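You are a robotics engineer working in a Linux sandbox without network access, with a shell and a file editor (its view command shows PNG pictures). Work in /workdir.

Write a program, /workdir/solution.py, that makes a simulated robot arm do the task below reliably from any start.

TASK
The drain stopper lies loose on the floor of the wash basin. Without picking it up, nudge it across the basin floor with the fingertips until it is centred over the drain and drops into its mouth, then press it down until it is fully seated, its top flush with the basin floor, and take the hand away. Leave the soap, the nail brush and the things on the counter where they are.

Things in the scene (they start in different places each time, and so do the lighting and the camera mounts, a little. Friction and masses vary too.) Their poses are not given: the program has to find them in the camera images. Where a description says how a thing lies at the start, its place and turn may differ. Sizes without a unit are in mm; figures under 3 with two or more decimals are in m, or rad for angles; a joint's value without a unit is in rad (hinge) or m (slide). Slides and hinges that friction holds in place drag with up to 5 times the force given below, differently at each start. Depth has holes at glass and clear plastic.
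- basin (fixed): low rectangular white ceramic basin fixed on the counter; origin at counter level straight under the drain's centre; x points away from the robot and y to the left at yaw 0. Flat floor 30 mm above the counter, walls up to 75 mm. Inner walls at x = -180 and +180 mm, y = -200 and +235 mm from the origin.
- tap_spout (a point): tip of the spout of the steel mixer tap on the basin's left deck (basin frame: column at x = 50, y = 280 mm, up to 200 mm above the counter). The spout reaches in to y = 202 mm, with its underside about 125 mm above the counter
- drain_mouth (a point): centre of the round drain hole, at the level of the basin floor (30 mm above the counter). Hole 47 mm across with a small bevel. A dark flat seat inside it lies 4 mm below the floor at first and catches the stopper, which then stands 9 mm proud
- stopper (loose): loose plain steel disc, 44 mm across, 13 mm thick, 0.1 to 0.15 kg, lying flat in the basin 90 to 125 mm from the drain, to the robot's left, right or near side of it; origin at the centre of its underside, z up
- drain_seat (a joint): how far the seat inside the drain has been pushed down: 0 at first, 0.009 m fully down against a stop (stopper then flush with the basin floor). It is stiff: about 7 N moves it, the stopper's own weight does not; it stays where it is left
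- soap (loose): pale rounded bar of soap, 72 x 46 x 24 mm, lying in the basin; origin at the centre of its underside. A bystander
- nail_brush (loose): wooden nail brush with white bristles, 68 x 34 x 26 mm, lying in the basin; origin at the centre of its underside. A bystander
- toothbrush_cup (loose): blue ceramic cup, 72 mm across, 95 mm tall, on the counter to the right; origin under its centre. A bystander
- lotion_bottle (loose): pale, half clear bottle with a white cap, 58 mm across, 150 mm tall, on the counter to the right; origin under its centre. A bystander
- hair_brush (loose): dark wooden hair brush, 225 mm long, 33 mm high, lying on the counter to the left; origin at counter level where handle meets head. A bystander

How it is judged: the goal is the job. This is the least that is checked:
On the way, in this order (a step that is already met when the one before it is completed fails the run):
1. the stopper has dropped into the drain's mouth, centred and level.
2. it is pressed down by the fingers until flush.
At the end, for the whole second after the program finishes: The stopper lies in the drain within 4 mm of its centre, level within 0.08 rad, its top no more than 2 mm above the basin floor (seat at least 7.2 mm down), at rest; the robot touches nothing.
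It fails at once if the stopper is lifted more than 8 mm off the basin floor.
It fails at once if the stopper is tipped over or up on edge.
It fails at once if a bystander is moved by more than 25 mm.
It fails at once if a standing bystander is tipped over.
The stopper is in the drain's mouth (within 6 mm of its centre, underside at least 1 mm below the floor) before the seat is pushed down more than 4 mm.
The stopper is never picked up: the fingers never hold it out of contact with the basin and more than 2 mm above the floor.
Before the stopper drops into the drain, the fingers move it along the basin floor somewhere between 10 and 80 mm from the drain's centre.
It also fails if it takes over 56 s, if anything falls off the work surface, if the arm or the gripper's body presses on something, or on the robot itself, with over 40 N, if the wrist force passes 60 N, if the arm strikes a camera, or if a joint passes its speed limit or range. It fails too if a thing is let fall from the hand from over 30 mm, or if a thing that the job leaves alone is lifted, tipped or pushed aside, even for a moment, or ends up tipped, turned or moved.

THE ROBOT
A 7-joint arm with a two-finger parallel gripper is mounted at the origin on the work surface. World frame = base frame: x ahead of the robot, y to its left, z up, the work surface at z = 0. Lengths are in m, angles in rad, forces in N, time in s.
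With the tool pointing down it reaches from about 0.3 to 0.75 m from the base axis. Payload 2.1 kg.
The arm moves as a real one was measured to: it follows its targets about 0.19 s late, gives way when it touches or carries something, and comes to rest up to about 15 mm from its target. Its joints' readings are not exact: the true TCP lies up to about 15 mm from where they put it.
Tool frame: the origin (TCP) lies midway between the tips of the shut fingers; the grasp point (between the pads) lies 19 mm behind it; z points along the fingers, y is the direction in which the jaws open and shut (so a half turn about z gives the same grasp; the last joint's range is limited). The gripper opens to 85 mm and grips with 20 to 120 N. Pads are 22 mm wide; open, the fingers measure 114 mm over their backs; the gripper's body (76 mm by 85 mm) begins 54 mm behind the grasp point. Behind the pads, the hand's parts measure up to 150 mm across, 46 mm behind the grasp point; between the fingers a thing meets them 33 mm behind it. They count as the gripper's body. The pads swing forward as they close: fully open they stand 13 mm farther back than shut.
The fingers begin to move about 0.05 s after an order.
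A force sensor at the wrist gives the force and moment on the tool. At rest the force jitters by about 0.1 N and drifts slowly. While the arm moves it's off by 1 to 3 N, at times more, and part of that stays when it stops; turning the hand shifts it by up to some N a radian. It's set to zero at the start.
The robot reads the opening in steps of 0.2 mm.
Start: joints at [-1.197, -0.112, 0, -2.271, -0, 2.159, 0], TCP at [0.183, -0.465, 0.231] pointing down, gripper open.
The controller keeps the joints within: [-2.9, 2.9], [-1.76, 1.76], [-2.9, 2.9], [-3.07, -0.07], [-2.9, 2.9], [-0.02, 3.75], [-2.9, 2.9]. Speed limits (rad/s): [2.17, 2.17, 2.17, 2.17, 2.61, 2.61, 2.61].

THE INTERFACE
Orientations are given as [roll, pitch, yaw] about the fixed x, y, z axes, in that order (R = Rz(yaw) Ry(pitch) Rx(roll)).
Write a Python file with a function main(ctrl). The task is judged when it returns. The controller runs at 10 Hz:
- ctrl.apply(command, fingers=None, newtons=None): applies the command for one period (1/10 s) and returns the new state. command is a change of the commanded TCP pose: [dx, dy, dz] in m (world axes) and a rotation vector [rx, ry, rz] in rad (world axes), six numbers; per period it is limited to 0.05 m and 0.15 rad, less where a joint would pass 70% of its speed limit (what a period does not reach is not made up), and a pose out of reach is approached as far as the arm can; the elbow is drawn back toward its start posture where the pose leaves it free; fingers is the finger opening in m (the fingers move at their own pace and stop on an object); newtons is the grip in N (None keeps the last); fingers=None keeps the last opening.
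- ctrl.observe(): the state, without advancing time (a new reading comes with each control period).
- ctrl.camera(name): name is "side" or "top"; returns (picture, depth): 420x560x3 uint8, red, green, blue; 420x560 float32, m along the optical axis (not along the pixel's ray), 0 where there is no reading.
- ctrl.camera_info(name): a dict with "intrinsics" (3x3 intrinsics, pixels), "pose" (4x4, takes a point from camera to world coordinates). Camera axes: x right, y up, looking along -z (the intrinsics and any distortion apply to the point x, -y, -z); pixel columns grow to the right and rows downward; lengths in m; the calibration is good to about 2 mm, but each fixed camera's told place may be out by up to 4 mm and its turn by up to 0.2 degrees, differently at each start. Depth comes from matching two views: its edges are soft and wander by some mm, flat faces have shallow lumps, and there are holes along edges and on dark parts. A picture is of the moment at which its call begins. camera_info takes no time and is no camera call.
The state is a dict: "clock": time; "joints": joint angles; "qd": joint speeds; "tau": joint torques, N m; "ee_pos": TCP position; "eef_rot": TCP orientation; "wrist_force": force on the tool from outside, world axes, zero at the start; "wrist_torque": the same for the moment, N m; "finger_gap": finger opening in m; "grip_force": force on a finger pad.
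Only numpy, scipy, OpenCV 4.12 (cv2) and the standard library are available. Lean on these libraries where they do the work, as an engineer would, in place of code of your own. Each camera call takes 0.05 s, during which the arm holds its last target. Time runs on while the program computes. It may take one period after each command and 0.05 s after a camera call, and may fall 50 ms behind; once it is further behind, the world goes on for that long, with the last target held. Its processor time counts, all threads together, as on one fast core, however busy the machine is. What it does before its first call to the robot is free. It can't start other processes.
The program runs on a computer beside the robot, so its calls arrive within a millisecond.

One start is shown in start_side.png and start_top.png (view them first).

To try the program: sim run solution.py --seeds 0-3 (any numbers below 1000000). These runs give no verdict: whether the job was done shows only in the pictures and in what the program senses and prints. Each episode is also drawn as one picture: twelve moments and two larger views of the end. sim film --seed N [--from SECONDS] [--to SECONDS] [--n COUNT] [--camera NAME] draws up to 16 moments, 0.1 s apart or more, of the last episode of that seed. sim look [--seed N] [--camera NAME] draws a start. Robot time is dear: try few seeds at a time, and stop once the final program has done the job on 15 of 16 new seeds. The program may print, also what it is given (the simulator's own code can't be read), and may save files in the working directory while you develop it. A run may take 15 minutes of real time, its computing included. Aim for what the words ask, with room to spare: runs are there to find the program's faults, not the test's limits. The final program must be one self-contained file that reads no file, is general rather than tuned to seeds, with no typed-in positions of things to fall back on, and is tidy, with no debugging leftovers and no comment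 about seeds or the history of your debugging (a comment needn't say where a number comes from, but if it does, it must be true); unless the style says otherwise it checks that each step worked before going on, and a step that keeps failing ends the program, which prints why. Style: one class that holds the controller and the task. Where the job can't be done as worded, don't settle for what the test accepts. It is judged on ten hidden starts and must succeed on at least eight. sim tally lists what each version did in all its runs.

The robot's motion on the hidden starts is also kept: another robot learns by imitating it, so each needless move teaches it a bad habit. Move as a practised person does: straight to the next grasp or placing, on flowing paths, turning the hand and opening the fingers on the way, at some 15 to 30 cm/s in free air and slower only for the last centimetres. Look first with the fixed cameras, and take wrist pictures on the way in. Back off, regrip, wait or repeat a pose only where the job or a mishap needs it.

View /workdir/start_side.png

View /workdir/start_top.png

```bash
cd /workdir; ls -la; sim --help; sim run --help; nproc; python -c "import matplotlib; print(1)"
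```

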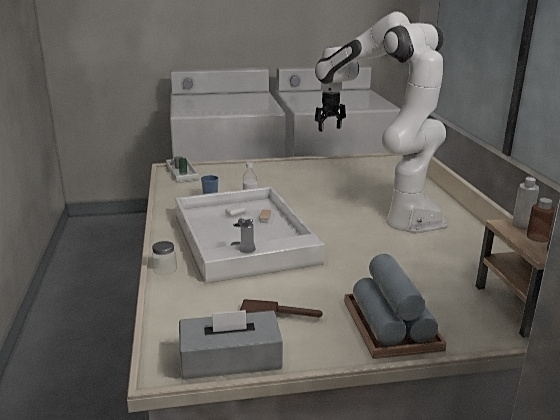

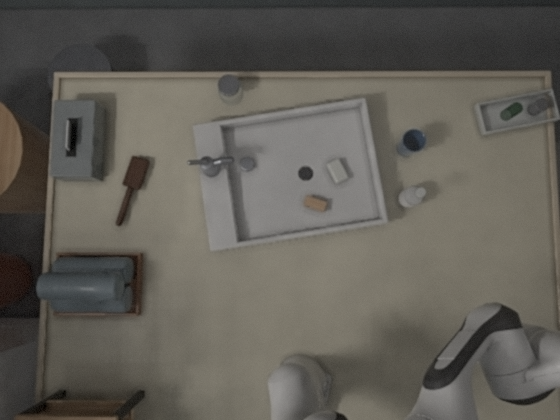

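```text
total 596
drwxr-xr-x  3 agent agent   4096 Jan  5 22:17 .
drwxr-xr-x 23 root  root    4096 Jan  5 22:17 ..
drwxr-xr-x  2 agent agent   4096 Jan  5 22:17 pics
-rw-r--r--  1 agent agent 316404 Jan  1  1970 start_side.png
-rw-r--r--  1 agent agent 275793 Jan  1  1970 start_top.png
usage: sim [-h] {run,look,film,tally} ...

positional arguments:
  {run,look,film,tally}

options:
  -h, --help            show this help message and exit
usage: sim run [-h] [--seeds SEEDS] [--film] program

positional arguments:
  program

options:
  -h, --help     show this help message and exit
  --seeds SEEDS
  --film
4
Traceback (most recent call last):
  File "<string>", line 1, in <module>
    import matplotlib; print(1)
    ^^^^^^^^^^^^^^^^^
ModuleNotFoundError: No module named 'matplotlib'
```

```bash
cd /workdir; mkdir -p data; cat > cap.py <<'E'
import numpy as np, pickle, os
def main(ctrl):
    d={'state':ctrl.observe()}
    for n in ('top','side'):
        d[n+'_info']=ctrl.camera_info(n)
        d[n]=[ctrl.camera(n) for _ in range(3)]
    k=int(abs(d['top_info']['pose'][0][3])*1e7)%100000
    pickle.dump(d,open(f'data/cap_{k}.pkl','wb'))
    print(k)
    np.set_printoptions(precision=4,suppress=True)
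    print(d['state'],d['top_info'],d['side_info'])
E
sim run cap.py --seeds 0-7 | cut -c1-900; ls data pics; sim look --help; sim film --help
```

```text
seed 0: ran (1.6 s)
  peaks (forces smoothed over 0.04 s; joint_speed as a share of its limit): {'wrist_N': 0.05, 'joint_speed': 0.0}
  printed:
    18365
    {'clock': 0.0, 'joints': array([-1.197 , -0.1088,  0.    , -2.2712, -0.    ,  2.159 ,  0.    ]), 'qd': array([-0.0018, -0.0012, -0.0016, -0.0004,  0.0003,  0.0039,  0.0006]), 'tau': array([ -0.0089, -26.6696,  -0.1173,  22.7086,   0.5772,   2.5117,
             0.0427]), 'ee_pos': array([ 0.1824, -0.465 ,  0.2297]), 'eef_rot': array([ 3.1416,  0.0034, -1.197 ]), 'wrist_force': array([0., 0., 0.]), 'wrist_torque': array([-0.0035, -0.0023, -0.0053]), 'grip_force': 0.0, 'finger_gap': 0.085344} {'intrinsics': array([[432.387 ,   0.    , 281.7834],
           [  0.    , 432.387 , 212.7437],
           [  0.    ,   0.    ,   1.    ]]), 'pose': array([[-0.0059,  0.996 , -0.0897,  0.3818],
           [-1.    , -0.0057,  0.0025,  0.0271],
           [ 0.002 ,  0.0897,  0.996 ,  1.3218],
           [ 0.    ,  0.    ,  0.    ,  1.    ]])} {'intrinsics': array([[566.8155,   0.    , 278.4799],
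           [  0.    , 566.8155, 207.2354],
           [  0.    ,   0.    ,   1.    ]]), 'pose': array([[-0.9878, -0.043 ,  0.1495,  0.79  ],
           [ 0.1546, -0.3791,  0.9123,  1.8343],
           [ 0.0175,  0.9243,  0.3812,  0.8603],
           [ 0.    ,  0.    ,  0.    ,  1.    ]])}
seed 1: ran (1.6 s)
  peaks (forces smoothed over 0.04 s; joint_speed as a share of its limit): {'wrist_N': 0.05, 'joint_speed': 0.0}
  printed:
    59152
    {'clock': 0.0, 'joints': array([-1.197 , -0.1088,  0.    , -2.2713,  0.    ,  2.1591, -0.    ]), 'qd': array([-0.0015, -0.0005,  0.0021,  0.0012,  0.0006,  0.0024,  0.0011]), 'tau': array([ -0.0076, -26.66  ,  -0.1127,  22.7199,   0.5857,   2.5154,
             0.0425]), 'ee_pos': array([ 0.1824, -0.465 ,  0.2297]), 'eef_rot': array([-3.1416,  0.0034, -1.197 ]), 'wrist_force': array([0., 0., 0.]), 'wrist_torque': array([ 0.0052, -0.0119,  0.0035]), 'grip_force': 0.0, 'finger_gap': 0.085344} {'intrinsics': array([[432.387 ,   0.    , 281.7834],
           [  0.    , 432.387 , 212.7437],
           [  0.    ,   0.    ,   1.    ]]), 'pose': array([[-0.0205,  0.995 , -0.0974,  0.3659],
           [-0.9998, -0.0205,  0.0015,  0.0366],
           [-0.0005,  0.0975,  0.9952,  1.3451],
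           [ 0.    ,  0.    ,  0.    ,  1.    ]])} {'intrinsics': array([[566.8155,   0.    , 278.4799],
           [  0.    , 566.8155, 207.2354],
           [  0.    ,   0.    ,   1.    ]]), 'pose': array([[-0.9848, -0.0864,  0.1507,  0.7891],
           [ 0.1723, -0.3761,  0.9104,  1.8492],
           [-0.0219,  0.9225,  0.3853,  0.8755],
           [ 0.    ,  0.    ,  0.    ,  1.    ]])}
seed 2: ran (1.6 s)
  peaks (forces smoothed over 0.04 s; joint_speed as a share of its limit): {'wrist_N': 0.05, 'joint_speed': 0.0}
  printed:
    54287
    {'clock': 0.0, 'joints': array([-1.197 , -0.1088,  0.    , -2.2713, -0.    ,  2.1591,  0.    ]), 'qd': array([ 0.0013,  0.0002,  0.0011, -0.0018,  0.0003,  0.0015,  0.0006]), 'tau': array([ -0.009 , -26.6688,  -0.1269,  22.7085,   0.5799,   2.5124,
             0.0323]), 'ee_pos': array([ 0.1824, -0.465 ,  0.2297]), 'eef_rot': array([ 3.1416,  0.0034, -1.1969]), 'wrist_force': array([0., 0., 0.]), 'wrist_torque': array([ 0.0013,  0.0068, -0.0037]), 'grip_force': 0.0, 'finger_gap': 0.085344} {'intrinsics': array([[432.387 ,   0.    , 281.7834],
           [  0.    , 432.387 , 212.7437],
           [  0.    ,   0.    ,   1.    ]]), 'pose': array([[ 0.0125,  0.9956, -0.0929,  0.3754],
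           [-0.9996,  0.0147,  0.0237,  0.054 ],
           [ 0.025 ,  0.0926,  0.9954,  1.3498],
           [ 0.    ,  0.    ,  0.    ,  1.    ]])} {'intrinsics': array([[566.8155,   0.    , 278.4799],
           [  0.    , 566.8155, 207.2354],
           [  0.    ,   0.    ,   1.    ]]), 'pose': array([[-0.9887, -0.0535,  0.1404,  0.7856],
           [ 0.1501, -0.39  ,  0.9085,  1.8511],
           [ 0.0062,  0.9192,  0.3936,  0.8974],
           [ 0.    ,  0.    ,  0.    ,  1.    ]])}
seed 3: ran (1.6 s)
  peaks (forces smoothed over 0.04 s; joint_speed as a share of its limit): {'wrist_N': 0.05, 'joint_speed': 0.0}
  printed:
    97426
    {'clock': 0.0, 'joints': array([-1.197 , -0.1088, -0.    , -2.2713,  0.    ,  2.159 ,  0.    ]), 'qd': array([ 0.0003,  0.0006, -0.0004, -0.0014, -0.0006, -0.0002,  0.0003]), 'tau': array([  0.0006, -26.6647,  -0.122 ,  22.6998,   0.5796,   2.5179,
             0.0445]), 'ee_pos': array([ 0.1824, -0.465 ,  0.2297]), 'eef_rot': array([-3.1416,  0.0034, -1.197 ]), 'wrist_force': array([0., 0., 0.]), 'wrist_torque': array([-0.0034, -0.0048, -0.0073]), 'grip_force': 0.0, 'finger_gap': 0.085344} {'intrinsics': array([[432.387 ,   0.    , 281.7834],
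           [  0.    , 432.387 , 212.7437],
           [  0.    ,   0.    ,   1.    ]]), 'pose': array([[ 0.0233,  0.9975, -0.066 ,  0.3897],
           [-0.9997,  0.0227, -0.0104,  0.0379],
           [-0.0088,  0.0663,  0.9978,  1.3489],
           [ 0.    ,  0.    ,  0.    ,  1.    ]])} {'intrinsics': array([[566.8155,   0.    , 278.4799],
           [  0.    , 566.8155, 207.2354],
           [  0.    ,   0.    ,   1.    ]]), 'pose': array([[-0.988 , -0.0493,  0.1465,  0.7695],
           [ 0.1543, -0.364 ,  0.9185,  1.8563],
           [ 0.008 ,  0.9301,  0.3673,  0.86  ],
           [ 0.    ,  0.    ,  0.    ,  1.    ]])}
seed 4: ran (1.6 s)
  peaks (forces smoothed over 0.04 s; joint_speed as a share of its limit): {'wrist_N': 0.05, 'joint_speed': 0.0}
  printed:
    80532
    {'clock': 0.0, 'joints': array([-1.197 , -0.1088,  0.    , -2.2712,  0.    ,  2.159 , -0.    ]), 'qd': array([-0.0005, -0.0013, -0.0009,  0.    ,  0.0001,  0.0006,  0.0003]), 'tau': array([ -0.0056, -26.6765,  -0.1254,  22.7102,   0.5753,   2.5249,
             0.03  ]), 'ee_pos': array([ 0.1824, -0.465 ,  0.2297]), 'eef_rot': array([-3.1416,  0.0034, -1.197 ]), 'wrist_force': array([0., 0., 0.]), 'wrist_torque': array([ 0.0136, -0.0098,  0.0146]), 'grip_force': 0.0, 'finger_gap': 0.085344} {'intrinsics': array([[432.387 ,   0.    , 281.7834],
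           [  0.    , 432.387 , 212.7437],
           [  0.    ,   0.    ,   1.    ]]), 'pose': array([[ 0.0146,  0.9946, -0.1027,  0.3681],
           [-0.9998,  0.0129, -0.017 ,  0.0246],
           [-0.0156,  0.103 ,  0.9946,  1.3471],
           [ 0.    ,  0.    ,  0.    ,  1.    ]])} {'intrinsics': array([[566.8155,   0.    , 278.4799],
           [  0.    , 566.8155, 207.2354],
           [  0.    ,   0.    ,   1.    ]]), 'pose': array([[-0.9835, -0.0644,  0.169 ,  0.8045],
           [ 0.1807, -0.3833,  0.9058,  1.8216],
           [ 0.0064,  0.9214,  0.3886,  0.8898],
           [ 0.    ,  0.    ,  0.    ,  1.    ]])}
seed 5: ran (1.6 s)
  peaks (forces smoothed over 0.04 s; joint_speed as a share of its limit): {'wrist_N': 0.05, 'joint_speed': 0.0}
  printed:
    66463
    {'clock': 0.0, 'joints': array([-1.197 , -0.1088,  0.    , -2.2713,  0.    ,  2.159 , -0.    ]), 'qd': array([-0.0008, -0.0021,  0.0006, -0.0004,  0.0003, -0.0014, -0.0008]), 'tau': array([ -0.0016, -26.6788,  -0.1167,  22.6954,   0.5736,   2.51  ,
             0.0465]), 'ee_pos': array([ 0.1824, -0.465 ,  0.2297]), 'eef_rot': array([-3.1416,  0.0035, -1.197 ]), 'wrist_force': array([0., 0., 0.]), 'wrist_torque': array([-0.0012,  0.0031,  0.0049]), 'grip_force': 0.0, 'finger_gap': 0.085344} {'intrinsics': array([[432.387 ,   0.    , 281.7834],
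           [  0.    , 432.387 , 212.7437],
           [  0.    ,   0.    ,   1.    ]]), 'pose': array([[-0.0148,  0.9964, -0.084 ,  0.3766],
           [-0.9998, -0.0134,  0.0171,  0.0485],
           [ 0.0159,  0.0842,  0.9963,  1.3352],
           [ 0.    ,  0.    ,  0.    ,  1.    ]])} {'intrinsics': array([[566.8155,   0.    , 278.4799],
           [  0.    , 566.8155, 207.2354],
           [  0.    ,   0.    ,   1.    ]]), 'pose': array([[-0.9858, -0.0853,  0.1447,  0.7725],
           [ 0.1662, -0.3697,  0.9141,  1.8469],
           [-0.0245,  0.9252,  0.3787,  0.8784],
           [ 0.    ,  0.    ,  0.    ,  1.    ]])}
seed 6: ran (1.6 s)
  peaks (forces smoothed over 0.04 s; joint_speed as a share of its limit): {'wrist_N': 0.05, 'joint_speed': 0.0}
  printed:
    44050
    {'clock': 0.0, 'joints': array([-1.197 , -0.1088,  0.    , -2.2713, -0.    ,  2.1591, -0.    ]), 'qd': array([ 0.0002, -0.0014, -0.0006,  0.0002, -0.0002,  0.0005,  0.0005]), 'tau': array([  0.0025, -26.6605,  -0.1169,  22.7103,   0.5693,   2.5173,
             0.0359]), 'ee_pos': array([ 0.1824, -0.465 ,  0.2297]), 'eef_rot': array([ 3.1416,  0.0034, -1.197 ]), 'wrist_force': array([0., 0., 0.]), 'wrist_torque': array([0.006 , 0.0022, 0.0028]), 'grip_force': 0.0, 'finger_gap': 0.085344} {'intrinsics': array([[432.387 ,   0.    , 281.7834],
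           [  0.    , 432.387 , 212.7437],
           [  0.    ,   0.    ,   1.    ]]), 'pose': array([[ 0.0097,  0.9972, -0.0736,  0.4044],
           [-1.    ,  0.0096, -0.0011,  0.022 ],
           [-0.0004,  0.0736,  0.9973,  1.3361],
           [ 0.    ,  0.    ,  0.    ,  1.    ]])} {'intrinsics': array([[566.8155,   0.    , 278.4799],
           [  0.    , 566.8155, 207.2354],
           [  0.    ,   0.    ,   1.    ]]), 'pose': array([[-0.9863, -0.0402,  0.1598,  0.791 ],
           [ 0.1632, -0.3724,  0.9136,  1.8345],
           [ 0.0228,  0.9272,  0.3739,  0.8722],
           [ 0.    ,  0.    ,  0.    ,  1.    ]])}
seed 7: ran (1.6 s)
  peaks (forces smoothed over 0.04 s; joint_speed as a share of its limit): {'wrist_N': 0.05, 'joint_speed': 0.0}
  printed:
    55133
    {'clock': 0.0, 'joints': array([-1.197 , -0.1088,  0.    , -2.2713,  0.    ,  2.159 , -0.    ]), 'qd': array([ 0.0002, -0.0003,  0.0016, -0.0015,  0.0001,  0.0017, -0.0004]), 'tau': array([  0.0107, -26.6754,  -0.1327,  22.7191,   0.5746,   2.5015,
             0.0434]), 'ee_pos': array([ 0.1824, -0.465 ,  0.2297]), 'eef_rot': array([-3.1416,  0.0035, -1.197 ]), 'wrist_force': array([0., 0., 0.]), 'wrist_torque': array([-0.0073,  0.0049,  0.0133]), 'grip_force': 0.0, 'finger_gap': 0.085344} {'intrinsics': array([[432.387 ,   0.    , 281.7834],
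           [  0.    , 432.387 , 212.7437],
           [  0.    ,   0.    ,   1.    ]]), 'pose': array([[ 0.028 ,  0.9945, -0.1004,  0.3655],
           [-0.9995,  0.0265, -0.0159,  0.0288],
           [-0.0132,  0.1008,  0.9948,  1.3274],
           [ 0.    ,  0.    ,  0.    ,  1.    ]])} {'intrinsics': array([[566.8155,   0.    , 278.4799],
           [  0.    , 566.8155, 207.2354],
           [  0.    ,   0.    ,   1.    ]]), 'pose': array([[-0.9843, -0.0932,  0.1498,  0.7727],
           [ 0.1744, -0.3869,  0.9055,  1.8296],
           [-0.0264,  0.9174,  0.397 ,  0.8788],
           [ 0.    ,  0.    ,  0.    ,  1.    ]])}
8 run
data:
cap_18365.pkl
cap_44050.pkl
cap_54287.pkl
cap_55133.pkl
cap_59152.pkl
cap_66463.pkl
cap_80532.pkl
cap_97426.pkl

pics:
usage: sim look [-h] [--seed SEED] [--camera CAMERA]

options:
  -h, --help       show this help message and exit
  --seed SEED
  --camera CAMERA
usage: sim film [-h] [--seed SEED] [--from START] [--to STOP] [--n N]
                [--camera CAMERA]

options:
  -h, --help       show this help message and exit
  --seed SEED
  --from START
  --to STOP
  --n N
  --camera CAMERA
```

```bash
cd /workdir; i=0; for k in 18365 59152 54287 97426 80532 66463 44050 55133; do mv data/cap_$k.pkl data/s$i.pkl; i=$((i+1)); done
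cat > v.py <<'E'
import numpy as np, pickle, cv2
def cloud(depth,info):
    K=info['intrinsics'];T=info['pose']
    v,u=np.indices(depth.shape)
    p=np.stack([(u-K[0,2])/K[0,0]*depth,-(v-K[1,2])/K[1,1]*depth,-depth],-1)
    return p@T[:3,:3].T+T[:3,3]
if __name__=='__main__':
  A=[];B=[];C=[]
  for s in range(8):
    d=pickle.load(open(f'data/s{s}.pkl','rb'))
    im,dep=d['top'][0]
    P=cloud(dep,d['top_info'])
    z=cv2.applyColorMap(np.clip((P[...,2]-0.015)/0.05*255,0,255).astype(np.uint8),cv2.COLORMAP_TURBO);z[dep==0]=0
    sl=np.s_[80:280,180:420]
    A.append(cv2.resize(im[sl][...,::-1],None,fx=2,fy=2,interpolation=cv2.INTER_CUBIC));B.append(cv2.resize(z[sl],None,fx=2,fy=2,interpolation=0))
    C.append(cv2.resize(d['side'][0][0][170:290,170:330,::-1],None,fx=3,fy=3,interpolation=cv2.INTER_CUBIC))
  for n,X in zip('abc',(A,B,C)): cv2.imwrite(f'{n}.png',np.vstack([np.hstack(X[:4]),np.hstack(X[4:])]))
E
python v.py
```

View /workdir/a.png

View /workdir/b.png

View /workdir/c.png

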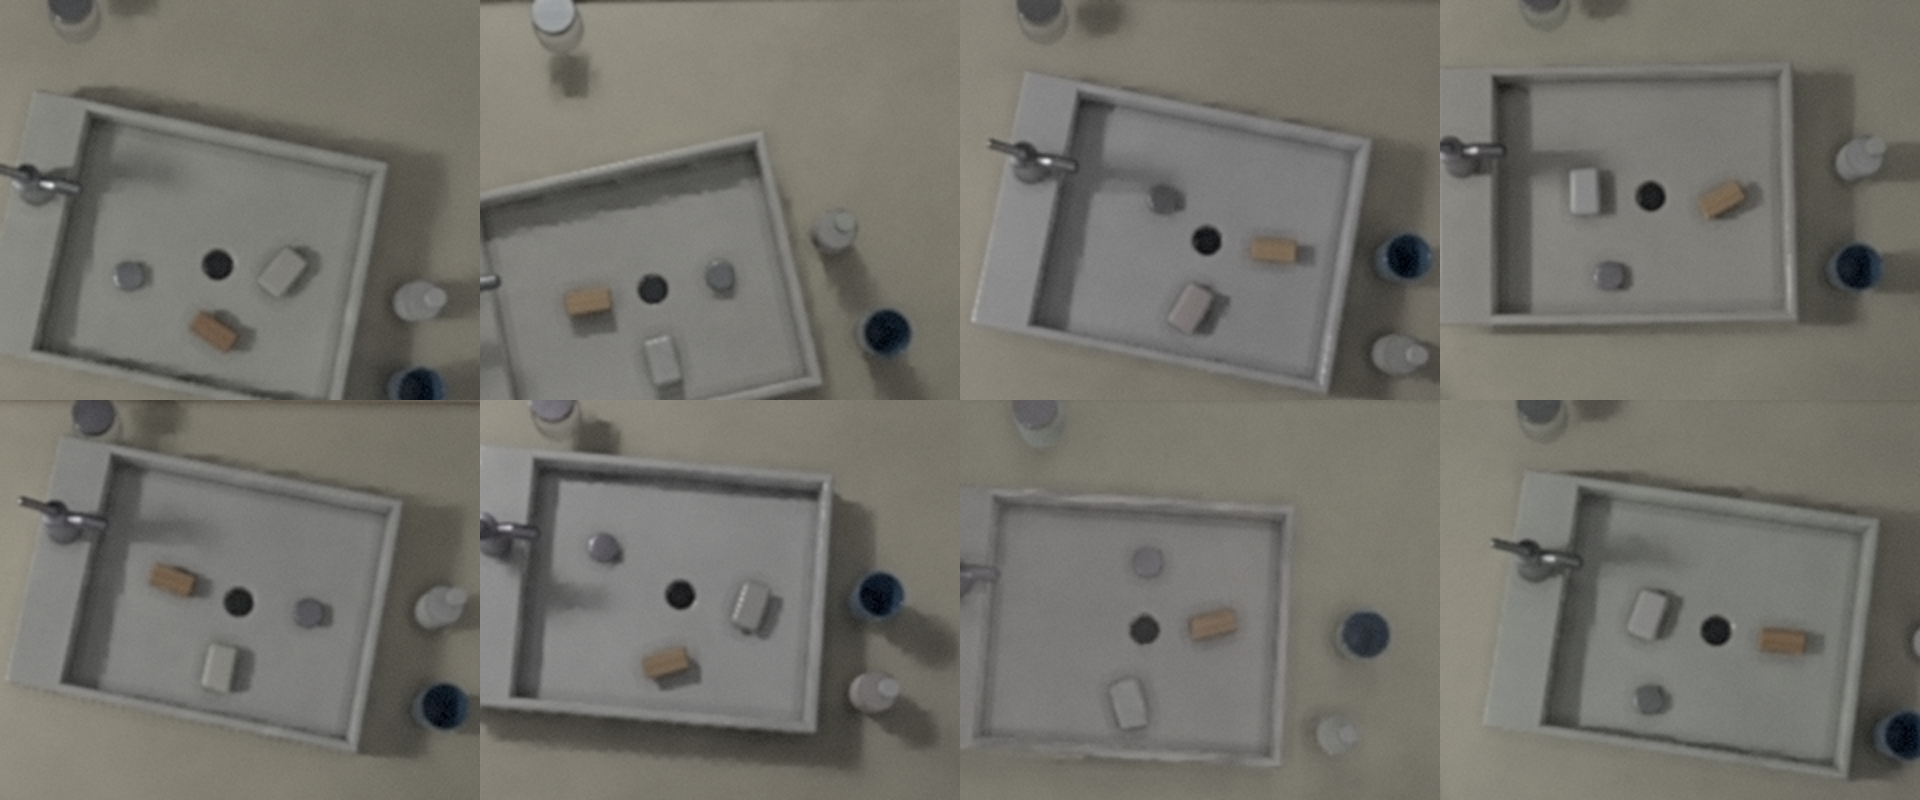

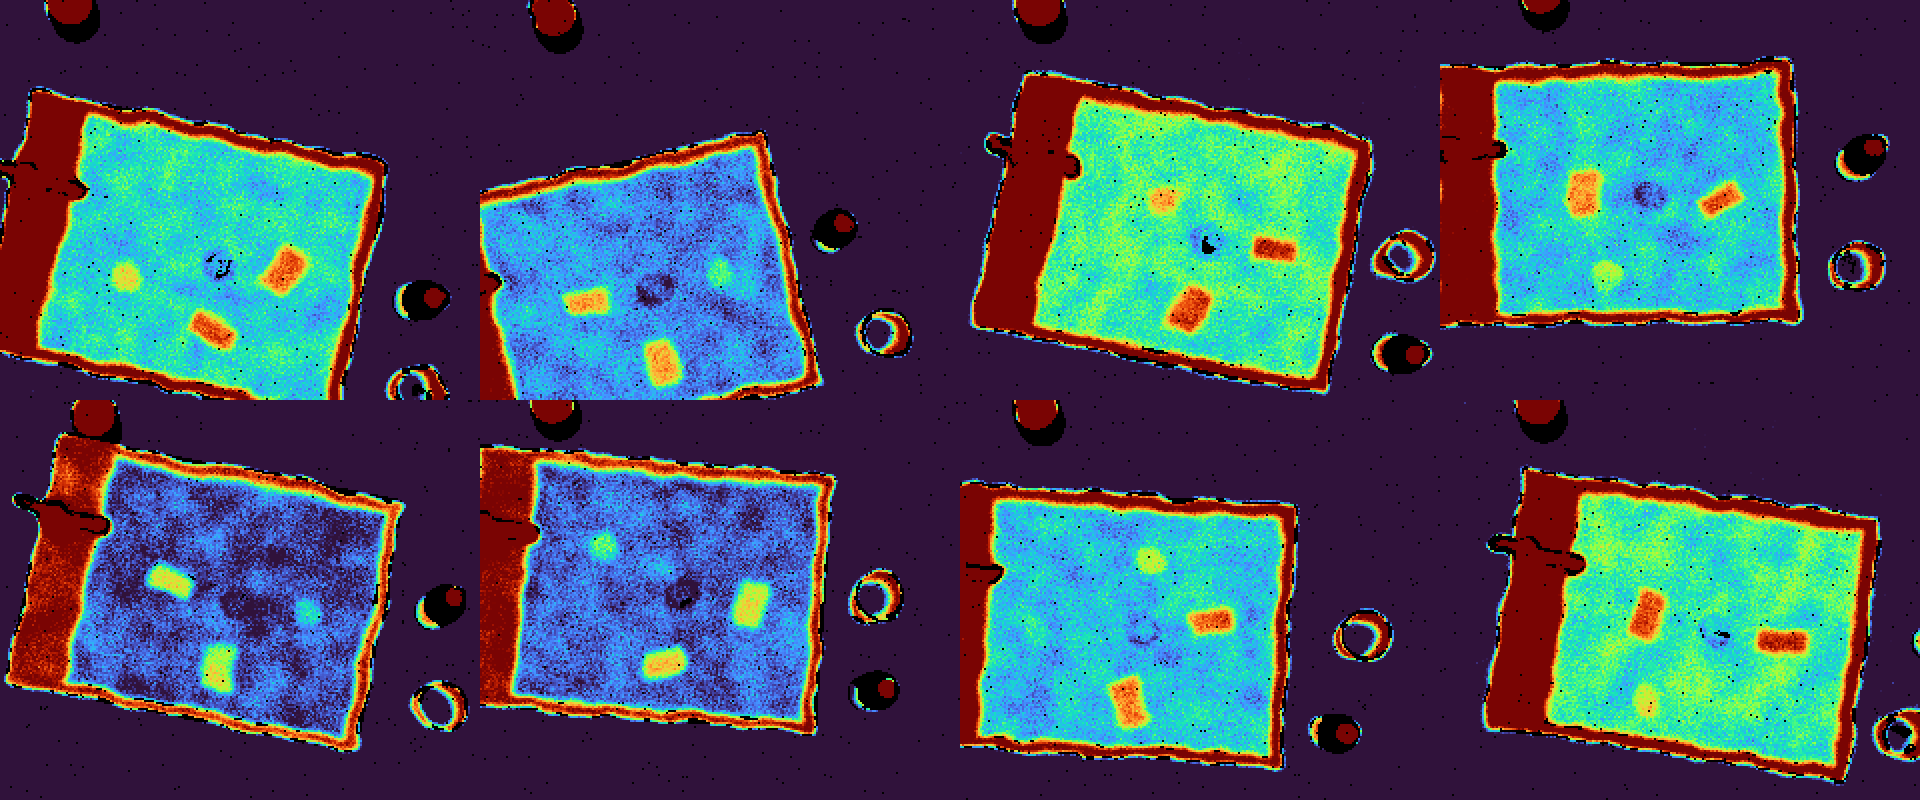

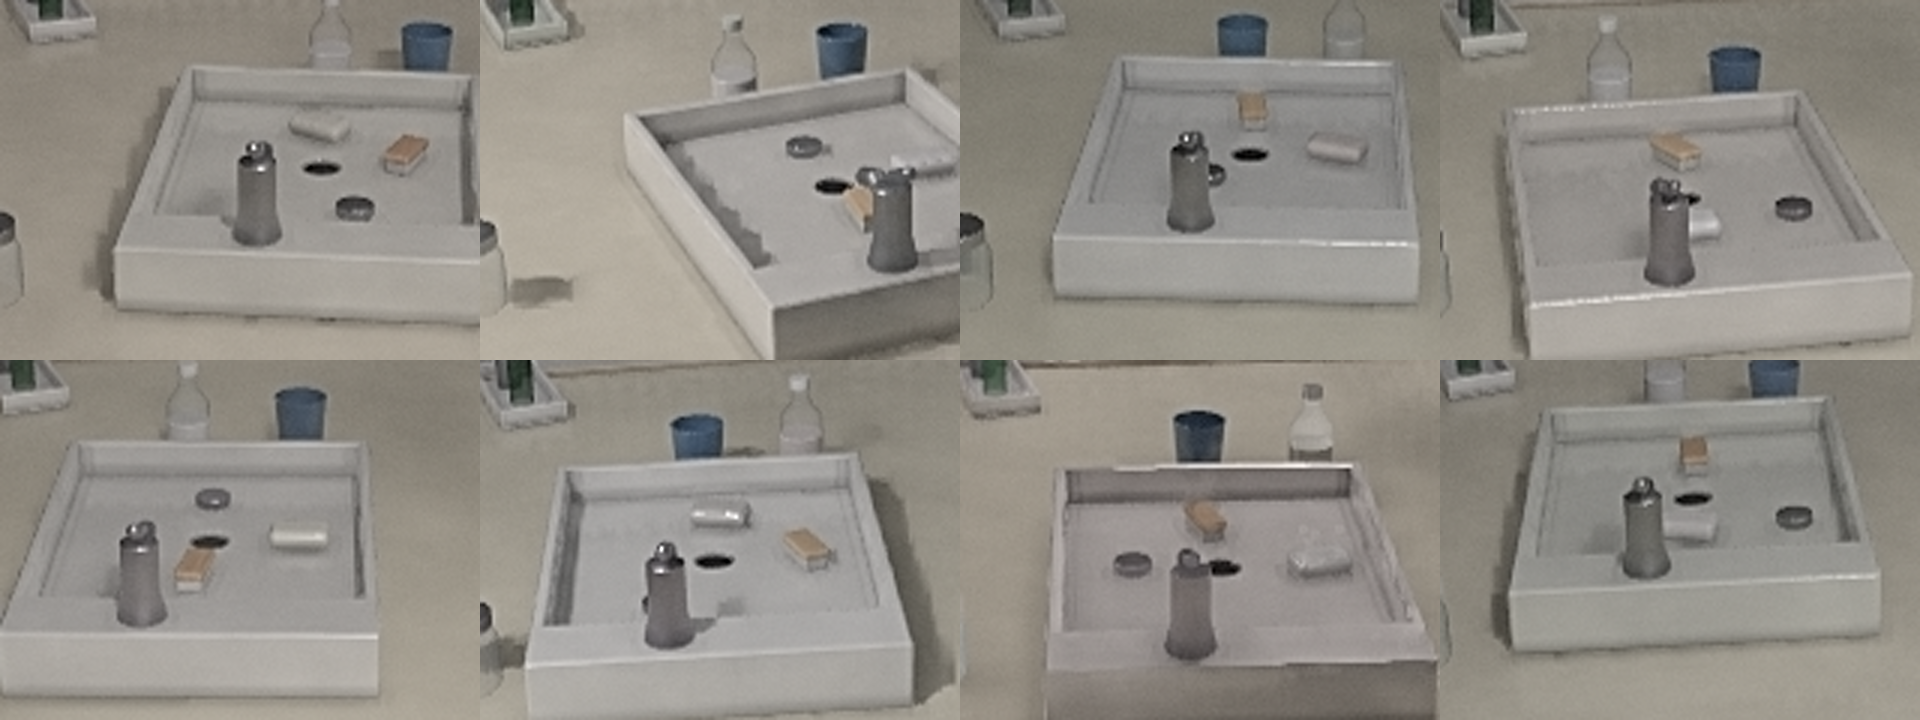

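```bash
cd /workdir; time (for s in $(seq 8 47); do sim look --seed $s --camera top; done) | tail -3; ls pics | head -3
```

```text
picture: /workdir/pics/look_38.png
picture: /workdir/pics/look_39.png
picture: /workdir/pics/look_40.png
look_1.png
look_10.png
look_11.png

real	0m54.748s
user	0m0.869s
sys	0m0.201s
```

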